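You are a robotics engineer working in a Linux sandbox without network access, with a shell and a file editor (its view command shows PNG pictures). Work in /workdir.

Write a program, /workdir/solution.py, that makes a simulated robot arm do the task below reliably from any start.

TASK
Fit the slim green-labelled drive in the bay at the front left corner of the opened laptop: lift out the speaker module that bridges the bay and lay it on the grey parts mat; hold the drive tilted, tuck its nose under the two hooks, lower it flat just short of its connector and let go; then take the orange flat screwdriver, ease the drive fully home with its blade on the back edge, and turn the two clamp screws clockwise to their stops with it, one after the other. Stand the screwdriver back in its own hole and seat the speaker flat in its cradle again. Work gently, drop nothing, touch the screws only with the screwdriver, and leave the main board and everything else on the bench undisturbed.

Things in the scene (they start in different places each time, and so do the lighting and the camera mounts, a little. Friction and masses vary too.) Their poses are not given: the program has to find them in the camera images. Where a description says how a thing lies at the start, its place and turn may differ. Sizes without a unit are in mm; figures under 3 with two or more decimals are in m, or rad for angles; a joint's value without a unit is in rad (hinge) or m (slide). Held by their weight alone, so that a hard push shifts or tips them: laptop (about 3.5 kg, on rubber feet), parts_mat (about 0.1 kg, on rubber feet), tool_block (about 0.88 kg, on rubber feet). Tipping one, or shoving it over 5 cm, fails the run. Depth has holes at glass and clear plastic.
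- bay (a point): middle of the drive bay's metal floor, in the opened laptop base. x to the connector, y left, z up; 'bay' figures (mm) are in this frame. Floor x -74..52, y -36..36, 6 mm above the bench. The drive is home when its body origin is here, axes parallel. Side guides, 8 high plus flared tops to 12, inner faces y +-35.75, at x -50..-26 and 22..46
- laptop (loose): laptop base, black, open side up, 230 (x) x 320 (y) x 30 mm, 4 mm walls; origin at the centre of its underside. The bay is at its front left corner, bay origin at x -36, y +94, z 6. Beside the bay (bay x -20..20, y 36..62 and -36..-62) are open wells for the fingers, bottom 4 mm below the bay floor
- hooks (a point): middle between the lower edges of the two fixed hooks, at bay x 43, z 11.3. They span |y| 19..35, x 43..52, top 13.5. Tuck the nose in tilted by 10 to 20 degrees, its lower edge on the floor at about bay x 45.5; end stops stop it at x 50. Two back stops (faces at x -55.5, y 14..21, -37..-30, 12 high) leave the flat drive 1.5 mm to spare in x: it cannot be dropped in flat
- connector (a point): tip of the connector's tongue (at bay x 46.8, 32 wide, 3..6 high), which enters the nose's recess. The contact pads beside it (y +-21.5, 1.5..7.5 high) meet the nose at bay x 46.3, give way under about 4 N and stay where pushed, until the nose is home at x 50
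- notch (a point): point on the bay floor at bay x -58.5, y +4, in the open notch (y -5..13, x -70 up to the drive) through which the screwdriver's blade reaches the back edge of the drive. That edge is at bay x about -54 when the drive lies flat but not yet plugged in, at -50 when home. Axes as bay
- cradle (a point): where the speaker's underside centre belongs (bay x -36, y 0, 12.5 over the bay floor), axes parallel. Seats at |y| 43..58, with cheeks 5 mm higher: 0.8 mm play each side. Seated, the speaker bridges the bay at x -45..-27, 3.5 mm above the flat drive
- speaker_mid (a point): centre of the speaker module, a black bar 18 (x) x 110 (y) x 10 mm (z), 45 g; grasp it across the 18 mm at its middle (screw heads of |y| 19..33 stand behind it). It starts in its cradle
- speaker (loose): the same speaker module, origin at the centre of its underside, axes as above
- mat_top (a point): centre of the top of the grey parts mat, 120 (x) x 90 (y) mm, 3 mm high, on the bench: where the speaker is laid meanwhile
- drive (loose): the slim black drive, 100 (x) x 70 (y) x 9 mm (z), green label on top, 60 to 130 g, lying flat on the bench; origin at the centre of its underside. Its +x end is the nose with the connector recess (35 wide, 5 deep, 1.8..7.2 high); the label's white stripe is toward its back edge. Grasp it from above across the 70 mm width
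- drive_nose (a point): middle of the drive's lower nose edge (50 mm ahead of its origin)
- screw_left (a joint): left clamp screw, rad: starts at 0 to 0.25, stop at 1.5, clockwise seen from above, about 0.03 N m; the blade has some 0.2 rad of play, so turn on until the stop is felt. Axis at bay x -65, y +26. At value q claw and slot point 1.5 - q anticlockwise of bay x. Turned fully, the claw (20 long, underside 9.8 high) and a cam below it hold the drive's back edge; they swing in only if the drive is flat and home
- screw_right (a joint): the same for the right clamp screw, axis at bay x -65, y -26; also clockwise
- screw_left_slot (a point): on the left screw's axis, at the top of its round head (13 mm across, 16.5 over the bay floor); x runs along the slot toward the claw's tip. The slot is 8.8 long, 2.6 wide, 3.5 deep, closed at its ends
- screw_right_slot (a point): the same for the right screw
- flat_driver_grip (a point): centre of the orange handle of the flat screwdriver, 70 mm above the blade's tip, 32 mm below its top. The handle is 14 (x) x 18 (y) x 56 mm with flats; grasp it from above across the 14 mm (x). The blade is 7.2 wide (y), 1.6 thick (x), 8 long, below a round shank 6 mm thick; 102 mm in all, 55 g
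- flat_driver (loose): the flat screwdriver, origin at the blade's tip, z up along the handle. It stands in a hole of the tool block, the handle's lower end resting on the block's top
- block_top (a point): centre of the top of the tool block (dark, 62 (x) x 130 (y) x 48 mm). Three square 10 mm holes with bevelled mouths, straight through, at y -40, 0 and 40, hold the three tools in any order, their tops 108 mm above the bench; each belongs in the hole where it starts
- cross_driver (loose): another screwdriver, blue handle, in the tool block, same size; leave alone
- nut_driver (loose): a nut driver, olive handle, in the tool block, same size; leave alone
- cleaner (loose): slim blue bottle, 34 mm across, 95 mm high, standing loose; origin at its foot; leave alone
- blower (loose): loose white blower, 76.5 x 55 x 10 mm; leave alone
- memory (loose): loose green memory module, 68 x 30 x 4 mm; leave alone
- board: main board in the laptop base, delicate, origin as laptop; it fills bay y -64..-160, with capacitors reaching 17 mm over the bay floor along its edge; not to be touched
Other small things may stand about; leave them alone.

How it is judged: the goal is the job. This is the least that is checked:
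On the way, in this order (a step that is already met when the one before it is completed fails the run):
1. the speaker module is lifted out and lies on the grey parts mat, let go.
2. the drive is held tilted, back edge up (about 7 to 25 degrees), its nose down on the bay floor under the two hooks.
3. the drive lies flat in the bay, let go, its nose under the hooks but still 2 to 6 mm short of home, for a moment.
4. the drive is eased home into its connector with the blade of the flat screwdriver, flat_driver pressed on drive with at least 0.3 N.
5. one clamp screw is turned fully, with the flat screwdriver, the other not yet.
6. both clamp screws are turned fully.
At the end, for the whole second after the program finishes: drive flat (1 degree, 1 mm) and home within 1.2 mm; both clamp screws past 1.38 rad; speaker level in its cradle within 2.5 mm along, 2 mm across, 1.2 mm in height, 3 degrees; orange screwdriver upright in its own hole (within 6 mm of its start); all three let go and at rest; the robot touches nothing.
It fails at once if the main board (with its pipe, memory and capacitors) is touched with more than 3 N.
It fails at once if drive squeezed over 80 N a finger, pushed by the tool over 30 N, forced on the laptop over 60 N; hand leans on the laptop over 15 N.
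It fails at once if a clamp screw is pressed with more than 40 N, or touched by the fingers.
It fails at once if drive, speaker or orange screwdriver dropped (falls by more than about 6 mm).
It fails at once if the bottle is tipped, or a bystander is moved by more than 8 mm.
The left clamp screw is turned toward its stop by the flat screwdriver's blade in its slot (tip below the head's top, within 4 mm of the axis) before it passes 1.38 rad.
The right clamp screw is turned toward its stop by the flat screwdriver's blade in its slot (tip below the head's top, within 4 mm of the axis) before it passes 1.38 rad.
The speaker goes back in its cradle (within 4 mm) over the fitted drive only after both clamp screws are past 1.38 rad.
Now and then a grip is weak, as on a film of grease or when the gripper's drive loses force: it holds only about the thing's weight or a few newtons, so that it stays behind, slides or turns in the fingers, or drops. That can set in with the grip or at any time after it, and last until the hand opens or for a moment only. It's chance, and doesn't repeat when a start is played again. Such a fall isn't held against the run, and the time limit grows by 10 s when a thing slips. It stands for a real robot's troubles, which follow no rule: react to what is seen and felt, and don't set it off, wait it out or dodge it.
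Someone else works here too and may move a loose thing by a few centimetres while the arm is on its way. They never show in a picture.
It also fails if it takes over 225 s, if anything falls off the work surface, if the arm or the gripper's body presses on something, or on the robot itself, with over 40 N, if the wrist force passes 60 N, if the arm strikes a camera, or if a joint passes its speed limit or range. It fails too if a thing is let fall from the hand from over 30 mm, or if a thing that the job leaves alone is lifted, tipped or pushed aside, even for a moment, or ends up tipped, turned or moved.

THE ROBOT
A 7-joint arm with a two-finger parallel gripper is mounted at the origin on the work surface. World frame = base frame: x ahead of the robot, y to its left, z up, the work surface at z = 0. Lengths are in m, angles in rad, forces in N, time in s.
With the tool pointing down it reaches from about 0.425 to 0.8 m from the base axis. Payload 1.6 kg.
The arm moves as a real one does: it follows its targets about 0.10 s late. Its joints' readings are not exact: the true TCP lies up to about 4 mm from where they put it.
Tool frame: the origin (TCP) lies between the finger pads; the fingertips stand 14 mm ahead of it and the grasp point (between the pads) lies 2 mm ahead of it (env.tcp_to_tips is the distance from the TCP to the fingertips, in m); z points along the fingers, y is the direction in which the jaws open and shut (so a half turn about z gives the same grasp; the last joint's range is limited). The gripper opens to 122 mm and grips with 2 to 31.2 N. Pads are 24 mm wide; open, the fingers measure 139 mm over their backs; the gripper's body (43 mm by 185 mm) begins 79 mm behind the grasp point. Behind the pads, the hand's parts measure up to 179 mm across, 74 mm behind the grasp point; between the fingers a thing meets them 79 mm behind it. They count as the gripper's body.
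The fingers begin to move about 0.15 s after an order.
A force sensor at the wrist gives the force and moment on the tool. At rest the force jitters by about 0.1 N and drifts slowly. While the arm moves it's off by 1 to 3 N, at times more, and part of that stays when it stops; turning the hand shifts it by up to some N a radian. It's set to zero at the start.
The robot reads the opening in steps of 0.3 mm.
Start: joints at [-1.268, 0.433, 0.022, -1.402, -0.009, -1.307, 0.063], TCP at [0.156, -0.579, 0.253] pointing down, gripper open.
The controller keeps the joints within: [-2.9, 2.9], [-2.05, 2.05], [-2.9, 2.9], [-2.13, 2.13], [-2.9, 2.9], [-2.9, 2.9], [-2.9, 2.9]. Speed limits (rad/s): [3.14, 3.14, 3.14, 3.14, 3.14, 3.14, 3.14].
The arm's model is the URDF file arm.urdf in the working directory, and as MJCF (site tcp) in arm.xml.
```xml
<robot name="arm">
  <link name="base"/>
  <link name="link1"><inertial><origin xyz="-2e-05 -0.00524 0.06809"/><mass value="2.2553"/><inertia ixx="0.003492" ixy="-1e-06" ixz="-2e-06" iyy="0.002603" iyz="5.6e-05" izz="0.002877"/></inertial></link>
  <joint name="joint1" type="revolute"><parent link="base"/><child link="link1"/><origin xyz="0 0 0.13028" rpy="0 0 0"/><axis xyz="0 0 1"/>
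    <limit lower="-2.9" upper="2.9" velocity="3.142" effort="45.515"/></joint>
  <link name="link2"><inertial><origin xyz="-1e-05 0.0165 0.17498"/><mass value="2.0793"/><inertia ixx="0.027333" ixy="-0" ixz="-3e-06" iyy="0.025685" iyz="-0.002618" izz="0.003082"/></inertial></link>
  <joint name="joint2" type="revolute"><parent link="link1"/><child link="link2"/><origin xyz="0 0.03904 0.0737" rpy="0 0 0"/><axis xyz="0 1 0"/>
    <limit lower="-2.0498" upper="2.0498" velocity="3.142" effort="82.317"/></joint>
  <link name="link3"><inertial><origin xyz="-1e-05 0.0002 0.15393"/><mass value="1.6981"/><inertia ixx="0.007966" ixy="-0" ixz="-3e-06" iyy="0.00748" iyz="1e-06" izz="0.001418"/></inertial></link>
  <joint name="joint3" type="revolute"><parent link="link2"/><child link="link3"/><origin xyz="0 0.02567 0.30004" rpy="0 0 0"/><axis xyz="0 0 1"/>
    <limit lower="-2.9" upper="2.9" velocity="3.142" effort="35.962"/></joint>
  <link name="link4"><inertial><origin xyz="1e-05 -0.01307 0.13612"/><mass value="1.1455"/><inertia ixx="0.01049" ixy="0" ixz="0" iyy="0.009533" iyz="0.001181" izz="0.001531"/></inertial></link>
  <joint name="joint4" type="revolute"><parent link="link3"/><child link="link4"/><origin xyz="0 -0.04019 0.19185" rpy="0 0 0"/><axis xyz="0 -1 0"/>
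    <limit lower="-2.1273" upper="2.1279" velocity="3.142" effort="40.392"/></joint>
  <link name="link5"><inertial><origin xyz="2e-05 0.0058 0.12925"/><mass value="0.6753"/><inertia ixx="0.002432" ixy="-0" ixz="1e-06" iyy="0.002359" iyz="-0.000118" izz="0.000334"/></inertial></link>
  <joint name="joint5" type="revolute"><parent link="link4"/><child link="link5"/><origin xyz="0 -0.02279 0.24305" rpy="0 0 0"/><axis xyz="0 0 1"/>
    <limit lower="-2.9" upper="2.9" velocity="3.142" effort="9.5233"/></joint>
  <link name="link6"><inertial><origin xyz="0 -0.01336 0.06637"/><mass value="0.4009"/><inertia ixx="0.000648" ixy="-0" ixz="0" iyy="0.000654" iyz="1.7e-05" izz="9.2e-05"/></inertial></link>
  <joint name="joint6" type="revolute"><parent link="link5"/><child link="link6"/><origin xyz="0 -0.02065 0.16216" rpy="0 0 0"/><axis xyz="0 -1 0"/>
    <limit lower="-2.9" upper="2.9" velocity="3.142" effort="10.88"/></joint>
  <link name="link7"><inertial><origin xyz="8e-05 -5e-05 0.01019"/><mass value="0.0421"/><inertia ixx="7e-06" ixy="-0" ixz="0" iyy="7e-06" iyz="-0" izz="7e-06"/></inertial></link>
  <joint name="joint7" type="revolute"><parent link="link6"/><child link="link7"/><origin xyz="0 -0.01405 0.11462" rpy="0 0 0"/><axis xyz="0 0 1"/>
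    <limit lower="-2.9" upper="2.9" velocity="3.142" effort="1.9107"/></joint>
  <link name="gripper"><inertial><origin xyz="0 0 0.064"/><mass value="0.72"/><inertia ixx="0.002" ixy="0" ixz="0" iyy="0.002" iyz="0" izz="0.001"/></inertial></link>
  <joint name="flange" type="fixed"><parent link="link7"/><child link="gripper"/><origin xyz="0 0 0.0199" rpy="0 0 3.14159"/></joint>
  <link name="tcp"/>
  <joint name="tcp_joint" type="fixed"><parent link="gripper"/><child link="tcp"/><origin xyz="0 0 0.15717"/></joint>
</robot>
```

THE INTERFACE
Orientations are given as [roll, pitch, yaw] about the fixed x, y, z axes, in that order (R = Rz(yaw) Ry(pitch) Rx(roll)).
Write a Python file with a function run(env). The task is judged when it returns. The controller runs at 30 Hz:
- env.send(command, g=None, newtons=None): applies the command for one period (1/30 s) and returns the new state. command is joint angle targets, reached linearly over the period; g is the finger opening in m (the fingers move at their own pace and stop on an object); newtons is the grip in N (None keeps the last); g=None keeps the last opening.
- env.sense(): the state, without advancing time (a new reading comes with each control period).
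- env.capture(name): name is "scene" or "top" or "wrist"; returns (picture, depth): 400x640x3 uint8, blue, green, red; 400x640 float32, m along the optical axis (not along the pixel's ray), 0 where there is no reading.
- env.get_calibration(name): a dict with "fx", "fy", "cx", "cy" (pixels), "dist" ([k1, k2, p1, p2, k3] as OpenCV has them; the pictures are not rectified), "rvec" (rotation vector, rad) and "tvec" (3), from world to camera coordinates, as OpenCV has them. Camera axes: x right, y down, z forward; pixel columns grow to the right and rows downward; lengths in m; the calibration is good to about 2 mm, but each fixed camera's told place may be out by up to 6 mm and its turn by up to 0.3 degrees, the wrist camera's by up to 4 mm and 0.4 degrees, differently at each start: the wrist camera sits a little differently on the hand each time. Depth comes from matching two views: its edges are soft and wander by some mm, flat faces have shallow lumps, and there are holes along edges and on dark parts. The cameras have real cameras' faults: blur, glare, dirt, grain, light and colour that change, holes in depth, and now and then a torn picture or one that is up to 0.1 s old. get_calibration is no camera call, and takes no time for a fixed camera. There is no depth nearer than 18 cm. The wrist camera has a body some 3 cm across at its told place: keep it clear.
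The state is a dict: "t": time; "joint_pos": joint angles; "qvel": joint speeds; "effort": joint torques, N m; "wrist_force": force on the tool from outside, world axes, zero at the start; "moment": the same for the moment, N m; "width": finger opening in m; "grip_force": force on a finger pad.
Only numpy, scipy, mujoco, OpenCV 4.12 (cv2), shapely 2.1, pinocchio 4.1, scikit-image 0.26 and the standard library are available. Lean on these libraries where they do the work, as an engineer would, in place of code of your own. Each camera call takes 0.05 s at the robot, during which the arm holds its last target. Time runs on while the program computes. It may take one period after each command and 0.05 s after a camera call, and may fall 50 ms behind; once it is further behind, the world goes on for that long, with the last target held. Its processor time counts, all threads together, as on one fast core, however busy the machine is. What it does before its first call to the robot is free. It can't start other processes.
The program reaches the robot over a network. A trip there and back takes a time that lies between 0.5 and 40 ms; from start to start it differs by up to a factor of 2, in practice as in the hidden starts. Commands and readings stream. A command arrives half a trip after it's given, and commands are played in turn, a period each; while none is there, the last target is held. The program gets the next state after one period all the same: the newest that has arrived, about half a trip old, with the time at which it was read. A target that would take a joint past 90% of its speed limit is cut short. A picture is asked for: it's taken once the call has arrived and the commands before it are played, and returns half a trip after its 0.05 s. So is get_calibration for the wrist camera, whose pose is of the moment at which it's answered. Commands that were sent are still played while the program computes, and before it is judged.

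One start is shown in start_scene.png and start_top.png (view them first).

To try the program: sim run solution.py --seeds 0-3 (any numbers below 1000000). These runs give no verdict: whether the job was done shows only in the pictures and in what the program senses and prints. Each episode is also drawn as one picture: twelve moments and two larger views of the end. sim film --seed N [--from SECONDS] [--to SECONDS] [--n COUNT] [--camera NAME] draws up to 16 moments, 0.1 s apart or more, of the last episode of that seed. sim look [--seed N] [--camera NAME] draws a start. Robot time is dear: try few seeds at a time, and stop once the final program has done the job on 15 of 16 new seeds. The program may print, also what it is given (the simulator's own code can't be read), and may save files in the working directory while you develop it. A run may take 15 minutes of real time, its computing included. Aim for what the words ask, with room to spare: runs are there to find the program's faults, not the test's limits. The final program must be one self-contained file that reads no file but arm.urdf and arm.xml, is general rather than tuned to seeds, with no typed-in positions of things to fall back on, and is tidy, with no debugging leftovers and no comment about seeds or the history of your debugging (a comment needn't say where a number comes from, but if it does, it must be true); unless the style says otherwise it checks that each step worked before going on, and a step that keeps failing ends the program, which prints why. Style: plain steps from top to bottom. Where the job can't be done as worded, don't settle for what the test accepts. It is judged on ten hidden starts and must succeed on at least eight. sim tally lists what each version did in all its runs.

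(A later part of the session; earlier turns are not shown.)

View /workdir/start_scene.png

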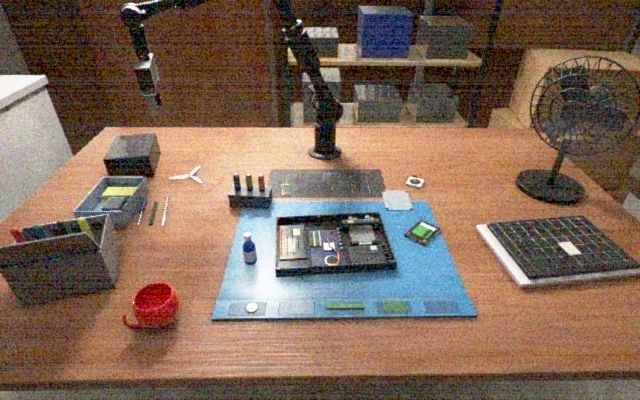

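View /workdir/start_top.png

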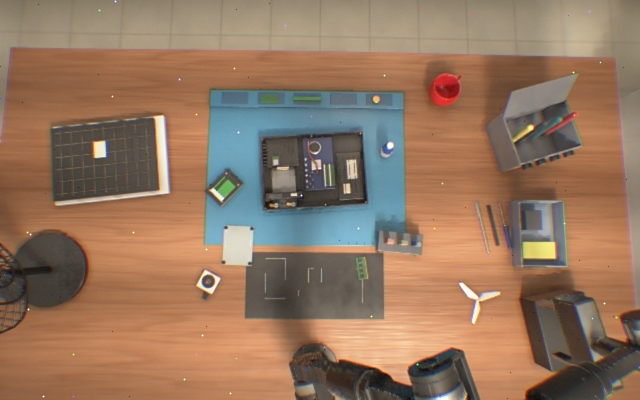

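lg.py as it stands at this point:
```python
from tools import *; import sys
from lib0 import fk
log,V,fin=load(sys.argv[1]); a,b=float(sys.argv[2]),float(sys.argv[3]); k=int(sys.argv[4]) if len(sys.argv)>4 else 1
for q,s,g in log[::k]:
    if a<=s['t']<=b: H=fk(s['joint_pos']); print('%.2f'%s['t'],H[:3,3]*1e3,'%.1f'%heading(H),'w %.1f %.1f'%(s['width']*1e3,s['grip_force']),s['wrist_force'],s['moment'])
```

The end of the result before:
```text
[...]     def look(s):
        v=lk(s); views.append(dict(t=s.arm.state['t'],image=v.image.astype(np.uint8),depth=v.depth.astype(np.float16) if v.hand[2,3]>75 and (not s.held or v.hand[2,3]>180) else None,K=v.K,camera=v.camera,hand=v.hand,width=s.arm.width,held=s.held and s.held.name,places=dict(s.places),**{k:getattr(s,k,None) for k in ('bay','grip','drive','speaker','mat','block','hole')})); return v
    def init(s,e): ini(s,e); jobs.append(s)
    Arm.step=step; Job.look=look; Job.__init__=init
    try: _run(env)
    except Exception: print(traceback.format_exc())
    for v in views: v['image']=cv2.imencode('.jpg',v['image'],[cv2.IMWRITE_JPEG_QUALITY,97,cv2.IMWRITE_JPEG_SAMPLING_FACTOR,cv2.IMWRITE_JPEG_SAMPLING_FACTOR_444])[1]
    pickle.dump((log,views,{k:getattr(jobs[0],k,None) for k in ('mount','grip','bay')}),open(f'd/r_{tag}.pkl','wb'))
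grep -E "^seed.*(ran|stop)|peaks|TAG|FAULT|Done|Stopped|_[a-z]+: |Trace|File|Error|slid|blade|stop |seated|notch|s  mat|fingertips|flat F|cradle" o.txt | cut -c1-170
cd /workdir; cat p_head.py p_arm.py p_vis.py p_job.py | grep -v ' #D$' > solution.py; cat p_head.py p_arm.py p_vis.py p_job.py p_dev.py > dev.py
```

```bash
cd /workdir; sed -n 300,382p p_job.py; grep -n "0.5098" -A95 o.txt | tail -50
```

```bash
cd /workdir; python3 sheet.py 0.5098 58 81; python3 lg.py 0.5098 62 72 | head -70; cat sheet.py tools.py a7.py
```

```text
        self.grasp(thing, place)
        self.gauge(self.look())

    def cradled(self, speaker):
        return norm(self.in_bay(speaker)[:3] - CRADLE[:3, 3]) < 3

    def lay(self, place):
        """Lay the held thing down on a level surface and let go."""
        arm, thing = self.arm, self.held
        arm.glide(raised(within_reach(place @ inv(self.grip)), 18), 110)
        self.gauge(self.look())
        firm = norm(parts(self.grip @ thing.grasp)) < 3
        arm.glide(raised(within_reach(place @ inv(self.grip)), 3 if firm else 12), 35)
        met = self.touch_down(20)
        self.say(f"laid {met} {parts(inv(place) @ self.carried()).round(2)} F {arm.felt().round(1)}") #D
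        if not met:
            raise Failed(f"the {thing.name} met nothing when it was lowered")
        self.places[thing.name] = level(place, self.carried()[2, 3])
        self.release(thing, 60)

    def find_mat(self):
        self.clear(CARRY)
        for guess in self.candidates(self.mat, View.greyness, MAT_SKETCH, 3, np.arange(-90, 90, 7.5), 4, 0.6):
            beside = [guess @ above(-20, y, CARRY + 15) for y in (-85, 85)]     # so that the hand hides none of it
            self.arm.travel(max(beside, key=lambda hand: norm(hand[:2, 3])))
            view = self.look()
            if self.held:
                self.gauge(view)
            score, mat = view.search(view.greyness(), MAT_SKETCH, 3, guess, 60, range(-30, 31, 3), 1.5)[0]
            mat, count = view.fit(MAT_MARKS, mat, LYING)
            self.say(f"mat {parts(mat).round(1)} {score:.2f} {count}") #D
            if score > 0.6 or count >= 3:
                self.mat = mat
                return
        raise Failed("the parts mat was not found")

    def find_block(self):
        """Go and look at the tool block; returns the picture."""
        height = TOOLS_CLEAR + (self.grip[2, 3] if self.held else 64)
        self.clear(height)
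        for guess in self.candidates(self.block, View.heights, BLOCK_SKETCH, 48, np.arange(-90, 90, 7.5), 5, 0.5, True):
            self.arm.travel(guess @ above(0, 60, height, -90))
            view = self.look()
            if self.held:
                self.gauge(view)
            score, block = view.search(view.heights(), BLOCK_SKETCH, 48, guess, 60, range(-30, 31, 2), 2, True)[0]
            self.say(f"block {parts(block).round(1)} {score:.2f}") #D
            if score > 0.6:
                self.block = block
                return view
        raise Failed("the tool block was not found")

    def take_driver(self):
        """Fetch the orange screwdriver to the bay, unless it is in the hand already."""
        arm = self.arm
        if self.held:
            return
        arm.fingers(80, wait=False)
        view = self.find_block()
        grid = np.dstack([*np.meshgrid(np.arange(-12, 13), np.arange(-12, 13)), np.full((25, 25), 95)])
        holes = [pose(y=y) for y in (-40, 0, 40)]
        self.hole = max(holes, key=lambda hole: (view.sample(view.project(self.block @ hole, grid)) @ [0, -1, 1]).mean())
        guess = self.upright(self.block @ self.hole @ pose(z=6, yaw=180))
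        arm.travel(guess @ above(0, -72, 135, 90))
        view = self.look()
        score, place = view.search(view.image @ ORANGE, HANDLE_SKETCH, 99, guess, 10, range(-30, 31, 2), 0.5)[0]
        place, count = view.fit([CAP_MARK], place, np.array([5, 5, 0.01, 0.01, 0.01, 0.01]))
        self.say(f"tool {self.hole[1, 3]} {parts(inv(guess) @ place).round(1)} {score:.2f} {count}") #D
        if score < 0.5 or not count:
            raise Failed("the orange screwdriver was not found in the block")
        arm.fingers(34, wait=False)
        arm.glide(place @ pose(z=66) @ DRIVER.grasp, 130)
        self.grasp(DRIVER, place)
        self.sounded, self.row_errors = False, self.handle_errors(self.look())
        self.test_lift(12)
        self.clear(TOOLS_CLEAR + 64)
        self.inspect()
        arm.travel(self.bay @ raised(NOTCH, TOOLS_CLEAR - 10) @ inv(self.grip))
        self.see_bay(self.inspect())

    def sound_notch(self):
        """Touch the notch's floor with the blade, to learn exactly where its tip is."""
        arm = self.arm
300-      55.5 s  drive in bay [-3.76  0.27  0.24 -0.03  0.14 -0.03] 9
301-      59.6 s  block [ 532.7 -312.8    0.     0.     0.     4. ] 0.94
302-      60.9 s  tool -40.0 [0.3 1.5 0.  0.  0.  4. ] 0.88 1
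303-      65.9 s  grasp screwdriver 14.0 31.0 F [ 0.06 -0.03 -0.29 -0.01 -0.01 -0.01]
304-      66.1 s  push_drive_home: the screwdriver's handle is not to be seen
305-      73.8 s  push_drive_home: the screwdriver's handle is not to be seen
306-      78.7 s  push_drive_home: the screwdriver's handle is not to be seen
307-      79.6 s  push_drive_home: the screwdriver's handle is not to be seen
308-      79.6 s  Stopped: push_drive_home keeps failing: the screwdriver's handle is not to be seen
309-seed 10: ran (152.98 s, 1.98 s of it while the program computed)
310-  peaks (forces smoothed over 0.04 s; joint_speed as a share of its limit): {'wrist_N': 7.85, 'joint_speed': 0.68}
311-  printed:
312-    TAG 0.4781
313-       3.8 s    bay [ 1.56  2.12 -2.67  0.38 -0.27  0.8 ] [19]
314-       5.3 s    bay [ 0.84 -1.27 -0.19 -0.02  0.24  0.02] [17]
315-       7.2 s    bay [-0.64  3.92  0.1   0.15 -0.09  0.1 ] [17]
316-       9.1 s    bay [ 4.04  0.61  0.3  -0.1  -0.22 -0.13] [15]
317-       9.1 s  calibrated [ 2.19  1.33  0.   -0.2   0.03 -0.   -1.73 -2.27 -0.21 -0.    0.19  0.05] 0.08
318-      10.8 s    bay [-0.19 -0.28  0.1  -0.03  0.04 -0.04] [16]
319-      13.2 s  fingertips 2.93 F [-1.  -0.   4.2 -0.   0.2  0. ]
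320-      15.1 s    bay [ 0.01  0.05  0.01  0.01 -0.09 -0.01] [15]
321-      15.1 s  speaker [ 0.66  0.07 -0.   -0.    0.    0.  ] 3
322-      18.1 s  grasp speaker 17.8 11.2 F [-0.13  0.23 -0.16 -0.01 -0.   -0.  ]
323-      18.3 s    speaker in hand [-0.04 -0.14 -0.39 -0.16 -0.   -0.  ] 3 [-0.16  0.04  0.42  0.    0.14  0.  ]
324-      19.3 s    speaker in hand [ 0.05 -0.78 -3.01 -0.87  0.    0.  ] 3 [ 0.38 -0.01  3.44 -0.    1.01 -0.  ]
325-      22.4 s  park_speaker: the speaker has moved in the fingers
326-      23.6 s    bay [-0.03 -0.06 -0.26 -0.02 -0.04  0.03] [15]
327-      23.6 s  speaker [ 0.82  0.2  -0.   -0.    0.    0.  ] 3
328-      26.4 s  grasp speaker 17.8 20.0 F [-0.25  0.16 -0.29 -0.01 -0.01 -0.  ]
329-      26.6 s    speaker in hand [-0.03 -0.18  0.   -0.16 -0.   -0.  ] 3 [ 0.42  0.03 -0.01  0.    0.17  0.  ]
330-      27.6 s    speaker in hand [-0.   -0.05  0.08 -0.06 -0.   -0.  ] 3 [ 0.46  0.03 -0.09  0.    0.23  0.  ]
331-      30.9 s    speaker in hand [ 0.11  0.08 -0.12 -0.14  0.    0.  ] 3 [ 0.34 -0.07  0.04 -0.    0.37 -0.  ]
332-      30.9 s  mat [606.3 335.4  -1.    0.1  -0.2   9.6] 0.96 4
333-      33.3 s    speaker in hand [ 0.04  0.15 -0.18  0.21  0.    0.  ] 3 [ 0.25 -0.12  0.22 -0.    0.16 -0.  ]
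334-      35.5 s  laid True [-0.17 -0.05  0.7   0.03  0.04 -0.01] F [-0.4  0.2  3.6 -0.   0.  -0. ]
335-      37.6 s  speaker on mat [-0.06 -0.03 -0.4  -0.05 -0.    0.14] 3
336-      40.5 s  find drive 0.96 9 [416.1  285.91   0.14   0.01  -0.51 121.24] -0.6 0.5
337-      42.2 s  drive [416.15 285.47   0.03  -0.1   -0.49 121.21] 9
338-      45.0 s  grasp drive 69.8 30.0 F [ 0.17 -0.03 -0.33  0.01  0.01  0.01]
339-      45.2 s    drive in hand [-0.14  0.14 -0.14  0.01  0.03  0.06] 9 [ 0.17 -0.14  0.16  0.01 -0.02 -0.06]
340-      46.3 s    drive in hand [ 0.01  0.01 -0.    0.06 -0.   -0.  ] 9 [ 0.17 -0.14  0.16  0.07 -0.02 -0.05]
341-      49.8 s    drive in hand [-0.35 -0.09 -0.01  0.12  0.23 -0.08] 7 [-0.11 -0.01  0.17  0.19 -0.25  0.02]
342-      49.8 s    bay [-0.14  0.1  -0.59 -0.02 -0.    0.04] [12]
343-      49.8 s  nose [30.04 -0.27 45.58  0.13 25.2  -0.15] F [ 0.07 -0.01  0.03  0.   -0.    0.  ]
344-      51.4 s    drive in hand [-0.01  0.01  0.02  0.04  0.11  0.01] 7 [-0.1  -0.01  0.15  0.23 -0.36  0.01]
345-      51.4 s    bay [-0.18 -0.13 -0.06 -0.02  0.03 -0.02] [12]
346-      51.4 s  nose [35.18  0.2  16.03  0.06 22.07  0.05] F [-0.07 -0.14 -0.47  0.01  0.03  0.  ]
347-      53.1 s    drive in hand [-0.01  0.    0.02  0.03  0.02 -0.01] 7 [-0.1  -0.    0.13  0.25 -0.38  0.01]
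348-      53.1 s    bay [-0.04 -0.07  0.06 -0.01  0.02  0.  ] [13]
349-      53.1 s  nose [38.57  0.08  3.03  0.04 19.49 -0.01] F [ 0.14  0.23 -0.06 -0.01  0.07  0.  ]
```

```text
62.00 [ 532.88 -349.63  136.43] -83.0 w 33.9 0.0 [-1.02 -0.19  0.36] [-0.04 -0.04  0.  ]
62.03 [ 532.08 -352.71  136.38] -82.9 w 33.9 0.0 [-1.35 -2.06  1.41] [-0.1   0.05 -0.  ]
62.07 [ 531.88 -354.23  136.29] -82.8 w 33.9 0.0 [-0.75 -1.51  0.74] [-0.06  0.02 -0.  ]
62.10 [ 532.46 -354.59  136.16] -82.7 w 33.9 0.0 [-0.1  -0.75  0.37] [-0.02  0.02 -0.01]
62.13 [ 533.4  -354.58  136.  ] -82.5 w 33.9 0.0 [0.56 0.05 0.29] [ 0.   -0.01 -0.  ]
62.17 [ 534.06 -354.8   135.94] -82.3 w 33.9 0.0 [ 0.09 -0.89  0.09] [-0.03 -0.    0.  ]
62.20 [ 534.5  -354.76  135.95] -82.2 w 33.9 0.0 [-0.05 -0.81  0.24] [-0.01 -0.01  0.01]
62.23 [ 534.71 -354.86  135.97] -82.1 w 33.9 0.0 [-0.32 -0.7   0.2 ] [-0.03  0.01  0.  ]
62.27 [ 534.88 -354.82  135.98] -82.1 w 33.9 0.0 [-0.13 -0.3   0.22] [-0.01 -0.01  0.01]
62.30 [ 534.83 -354.89  135.99] -82.0 w 33.9 0.0 [-0.31 -0.31  0.29] [-0.02  0.02  0.01]
62.33 [ 534.79 -354.89  136.02] -82.0 w 33.9 0.0 [-0.02 -0.29  0.3 ] [-0.01  0.   -0.  ]
62.37 [ 534.73 -354.92  136.04] -82.0 w 33.9 0.0 [-0.23 -0.34  0.08] [-0.03  0.01  0.  ]
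62.40 [ 534.72 -354.89  136.06] -82.0 w 33.9 0.0 [-0.14 -0.37  0.16] [-0.02  0.   -0.  ]
62.43 [ 534.75 -354.82  136.06] -82.0 w 33.9 0.0 [-0.29 -0.49  0.14] [-0.01  0.   -0.  ]
62.47 [ 534.73 -354.79  136.04] -82.0 w 33.9 0.0 [-0.02 -0.84  0.26] [-0.02  0.02 -0.  ]
62.50 [ 534.69 -354.79  136.05] -82.0 w 33.9 0.0 [-0.03 -0.7   0.05] [-0.01 -0.   -0.01]
62.53 [ 534.64 -354.84  136.06] -82.0 w 33.9 0.0 [-0.24 -0.65  0.35] [-0.02  0.01 -0.01]
62.57 [ 534.62 -354.84  136.06] -82.0 w 33.9 0.0 [-0.35 -0.6   0.32] [-0.02  0.01 -0.01]
62.60 [ 534.63 -354.8   136.06] -82.0 w 33.9 0.0 [-0.52 -0.79  0.23] [-0.02  0.02  0.  ]
62.63 [ 534.67 -354.69  136.04] -82.0 w 33.9 0.0 [-0.48 -0.52  0.1 ] [-0.02  0.01  0.02]
62.67 [ 534.77 -354.54  136.06] -82.0 w 33.9 0.0 [-0.25 -0.24  0.6 ] [-0.03  0.01  0.  ]
62.70 [ 534.89 -354.37  136.05] -82.0 w 33.9 0.0 [-0.32 -0.42  0.23] [-0.03  0.01 -0.  ]
62.73 [ 534.98 -354.22  136.04] -82.0 w 33.9 0.0 [-0.27 -0.35  0.21] [-0.01  0.    0.  ]
62.77 [ 535.01 -354.2   135.95] -82.0 w 33.9 0.0 [-0.32 -0.5   0.38] [-0.02  0.01  0.01]
62.80 [ 535.09 -354.23  135.66] -82.0 w 33.9 0.0 [-0.24  0.04  0.67] [-0.01  0.    0.02]
62.83 [ 535.14 -354.34  135.05] -82.0 w 33.9 0.0 [-0.62 -0.52  0.33] [-0.02  0.   -0.  ]
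62.87 [ 535.1  -354.35  134.14] -82.0 w 33.9 0.0 [-0.68 -0.62  0.43] [-0.02  0.    0.01]
62.90 [ 535.07 -354.32  132.99] -82.0 w 33.9 0.0 [-0.14 -0.89  0.16] [-0.02  0.   -0.  ]
62.93 [ 535.08 -354.26  131.64] -82.0 w 33.9 0.0 [-0.36 -0.28  0.19] [-0.01  0.01  0.01]
62.97 [ 535.07 -354.22  130.08] -82.0 w 33.9 0.0 [ 0.03 -0.27  0.18] [-0.01 -0.    0.01]
63.00 [ 535.04 -354.21  128.33] -82.0 w 33.9 0.0 [-0.66 -0.14 -0.59] [-0.02  0.01  0.01]
63.03 [ 535.   -354.17  126.43] -82.0 w 33.9 0.0 [-1.04 -0.19 -0.32] [-0.01  0.    0.  ]
63.07 [ 534.93 -354.15  124.44] -82.0 w 33.9 0.0 [-1.32 -0.73 -0.36] [-0.02  0.    0.  ]
63.10 [ 534.91 -354.08  122.44] -82.0 w 33.9 0.0 [-0.48 -0.91 -0.17] [-0.01  0.01  0.01]
63.13 [ 534.92 -354.04  120.47] -82.0 w 33.9 0.0 [-0.82 -0.75  0.99] [-0.02 -0.   -0.  ]
63.17 [ 534.92 -354.07  118.54] -82.0 w 33.9 0.0 [-1.17 -0.55  0.61] [-0.02  0.    0.  ]
63.20 [ 534.91 -354.1   116.61] -82.0 w 33.9 0.0 [-0.53 -0.44  0.81] [-0.  0. -0.]
63.23 [ 534.91 -354.13  114.69] -82.0 w 33.9 0.0 [-0.08 -0.89  0.23] [-0.02  0.    0.  ]
63.27 [ 534.93 -354.14  112.77] -82.0 w 33.9 0.0 [-0.93 -0.98 -0.16] [-0.01  0.    0.01]
63.30 [ 534.96 -354.11  110.85] -82.0 w 33.9 0.0 [-0.11 -0.65 -0.23] [-0.01 -0.    0.  ]
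63.33 [ 535.   -354.1   108.95] -82.0 w 33.9 0.0 [ 0.12 -0.88  0.11] [-0.01 -0.01  0.01]
63.37 [ 535.   -354.12  107.03] -82.0 w 33.9 0.0 [-0.08 -0.63 -0.27] [-0. -0.  0.]
63.40 [ 534.99 -354.18  105.12] -82.0 w 33.9 0.0 [-0.45 -0.54 -0.46] [-0.02  0.01 -0.  ]
63.43 [ 535.   -354.2   103.22] -82.0 w 33.9 0.0 [-0.09 -0.45  0.03] [-0.01  0.01  0.  ]
63.47 [ 535.02 -354.19  101.31] -82.0 w 33.9 0.0 [ 0.29 -1.2   0.43] [-0.01 -0.   -0.01]
63.50 [ 535.06 -354.17   99.39] -82.0 w 33.9 0.0 [ 0.64 -1.03  0.55] [-0.    0.01  0.01]
63.53 [ 535.13 -354.08   97.47] -82.0 w 33.9 0.0 [-0.18 -0.03  0.02] [-0.01 -0.   -0.  ]
63.57 [ 535.26 -353.92   95.55] -82.0 w 33.9 0.0 [-0.02 -0.44  0.15] [-0.    0.01 -0.01]
63.60 [ 535.33 -353.8    93.64] -82.0 w 33.9 0.0 [-0.45 -0.22  0.49] [-0.   -0.   -0.01]
63.63 [ 535.35 -353.73   91.79] -82.0 w 33.9 0.0 [-0.03 -0.76  0.67] [-0.  0.  0.]
63.67 [ 535.3  -353.7    90.05] -82.0 w 33.9 0.0 [-0.37 -0.99  1.29] [ 0. -0. -0.]
63.70 [ 535.25 -353.71   88.52] -82.0 w 33.9 0.0 [-0.2  -1.07  1.18] [-0.    0.01 -0.01]
63.73 [ 535.21 -353.75   87.23] -81.9 w 33.9 0.0 [-0.15 -0.8   1.28] [-0.02 -0.    0.01]
63.77 [ 535.16 -353.84   86.17] -82.0 w 33.9 0.0 [-0.43 -0.59  0.24] [-0.  0.  0.]
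63.80 [ 535.08 -353.98   85.34] -82.0 w 33.9 0.0 [-0.54 -1.05  0.29] [-0.02  0.    0.  ]
63.83 [ 535.02 -354.09   84.72] -82.0 w 33.9 0.0 [-0.36 -0.76  0.63] [-0.01 -0.01 -0.  ]
63.87 [ 535.   -354.14   84.31] -82.0 w 33.9 0.0 [-0.38 -0.8   0.44] [-0.02 -0.    0.  ]
63.90 [ 535.02 -354.14   84.1 ] -82.0 w 33.9 0.0 [-0.58 -0.84  0.31] [-0.01  0.   -0.01]
63.93 [ 535.09 -354.14   84.05] -82.0 w 33.9 0.0 [-0.31 -0.89  0.13] [-0.02  0.   -0.  ]
63.97 [ 535.16 -354.16   84.08] -82.0 w 33.9 0.0 [-0.48 -0.77  0.2 ] [-0.01 -0.    0.  ]
64.00 [ 535.18 -354.21   84.11] -82.0 w 33.9 0.0 [-0.54 -0.89  0.25] [-0.02  0.    0.  ]
64.03 [ 535.15 -354.24   84.1 ] -82.0 w 33.9 0.0 [-0.53 -0.83  0.22] [-0.01  0.    0.  ]
64.07 [ 535.12 -354.24   84.06] -82.0 w 33.9 0.0 [-0.4  -0.87  0.44] [-0.01  0.01 -0.  ]
64.10 [ 535.14 -354.21   84.06] -82.0 w 33.9 0.0 [-0.39 -0.85  0.29] [-0.01  0.01 -0.  ]
64.13 [ 535.19 -354.2    84.1 ] -82.0 w 33.9 0.0 [-0.54 -0.93  0.08] [-0.02  0.01  0.  ]
64.17 [ 535.19 -354.19   84.1 ] -82.0 w 33.9 0.0 [-0.48 -0.84  0.31] [-0.02 -0.01 -0.  ]
64.20 [ 535.16 -354.2    84.07] -82.0 w 33.9 0.0 [-0.65 -0.76  0.37] [-0.01  0.01  0.  ]
64.23 [ 535.21 -354.28   84.05] -82.0 w 33.9 0.0 [-0.79 -0.96  0.44] [-0.01  0.01 -0.  ]
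64.27 [ 535.38 -354.4    84.  ] -82.0 w 33.9 0.0 [-0.7  -0.89  0.18] [-0.02 -0.    0.  ]
64.30 [ 535.42 -354.37   83.7 ] -82.0 w 33.9 0.0 [-0.89 -0.79  0.51] [-0.02  0.    0.  ]
import pickle,sys,cv2,numpy as np
from tools import load
log,views,fin=load(sys.argv[1])
t0,t1=float(sys.argv[2]),float(sys.argv[3]); mode=sys.argv[4] if len(sys.argv)>4 else ''
V=[v for v in views if t0<=v['t']<=t1]; ims=[]
for v in V:
    im=v['image'].copy()
    im=cv2.resize(im[150:310,260:420],None,fx=3,fy=3,interpolation=cv2.INTER_CUBIC) if mode=='z' else cv2.resize(im,(480,300),interpolation=cv2.INTER_AREA)
    cv2.putText(im,'%.1f'%v['t'],(4,16),0,.55,(0,255,255),2); ims.append(im)
while len(ims)%4: ims.append(ims[0]*0)
cv2.imwrite(sys.argv[5] if len(sys.argv)>5 else 'pics/m.png',np.vstack([np.hstack(ims[i:i+4]) for i in range(0,len(ims),4)]))
from solution import *
import pickle
np.set_printoptions(suppress=True,linewidth=200,precision=2)
def load(tag):
    r=pickle.load(open(f'd/r_{tag}.pkl','rb'))
    for v in r[1]: v['image']=cv2.imdecode(v['image'],1)
    return r
def mk(d):
    v=View.__new__(View); v.image=d['image'].astype(np.float32); v.depth=None if d['depth'] is None else d['depth'].astype(np.float32); v.K=d['K']; v.camera=d['camera']; v.hand=d['hand']; v.hidden=np.zeros((400,640),np.uint8)
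    gap=d['width']/2
    for side in (-1,1): v.hide(v.hand,((-14,14),(side*(gap-1),side*(gap+12)),(-80,16)))
    return v
def at(views,t): return min(views,key=lambda v:abs(v['t']-t))
def zoom(v,x0,x1,y0,y1,k,pts=()):
    o=cv2.resize(v.image[y0:y1,x0:x1].astype(np.uint8),None,fx=k,fy=k,interpolation=cv2.INTER_CUBIC)
    for p in pts: cv2.circle(o,tuple((((p-[x0,y0]+.5)*k-.5)*16).astype(int)),24,(0,255,0),-1,cv2.LINE_AA,4)
    return o
from tools import *; import sys
for tag in sys.argv[1:]:
    log,V,fin=load(tag); j=Job.__new__(Job); o=[]
    for d in V:
        if d['held']=='screwdriver':
            v=mk(d); j.grip=d['grip']; o.append('%.0f:%.1f,%.1f'%(d['t'],*(j.handle_rows(v)-v.project(v.hand@j.grip,HANDLE_LINES)[:,1])))
    print(tag,' '.join(o))
Traceback (most recent call last):
  File "/workdir/lg.py", line 5, in <module>
    if a<=s['t']<=b: H=fk(s['joint_pos']); print('%.2f'%s['t'],H[:3,3]*1e3,'%.1f'%heading(H),'w %.1f %.1f'%(s['width']*1e3,s['grip_force']),s['wrist_force'],s['moment'])
                                           ~~~~~^^^^^^^^^^^^^^^^^^^^^^^^^^^^^^^^^^^^^^^^^^^^^^^^^^^^^^^^^^^^^^^^^^^^^^^^^^^^^^^^^^^^^^^^^^^^^^^^^^^^^^^^^^^^^^^^^^^^^^^^^
BrokenPipeError: [Errno 32] Broken pipe
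```

View /workdir/pics/m.png

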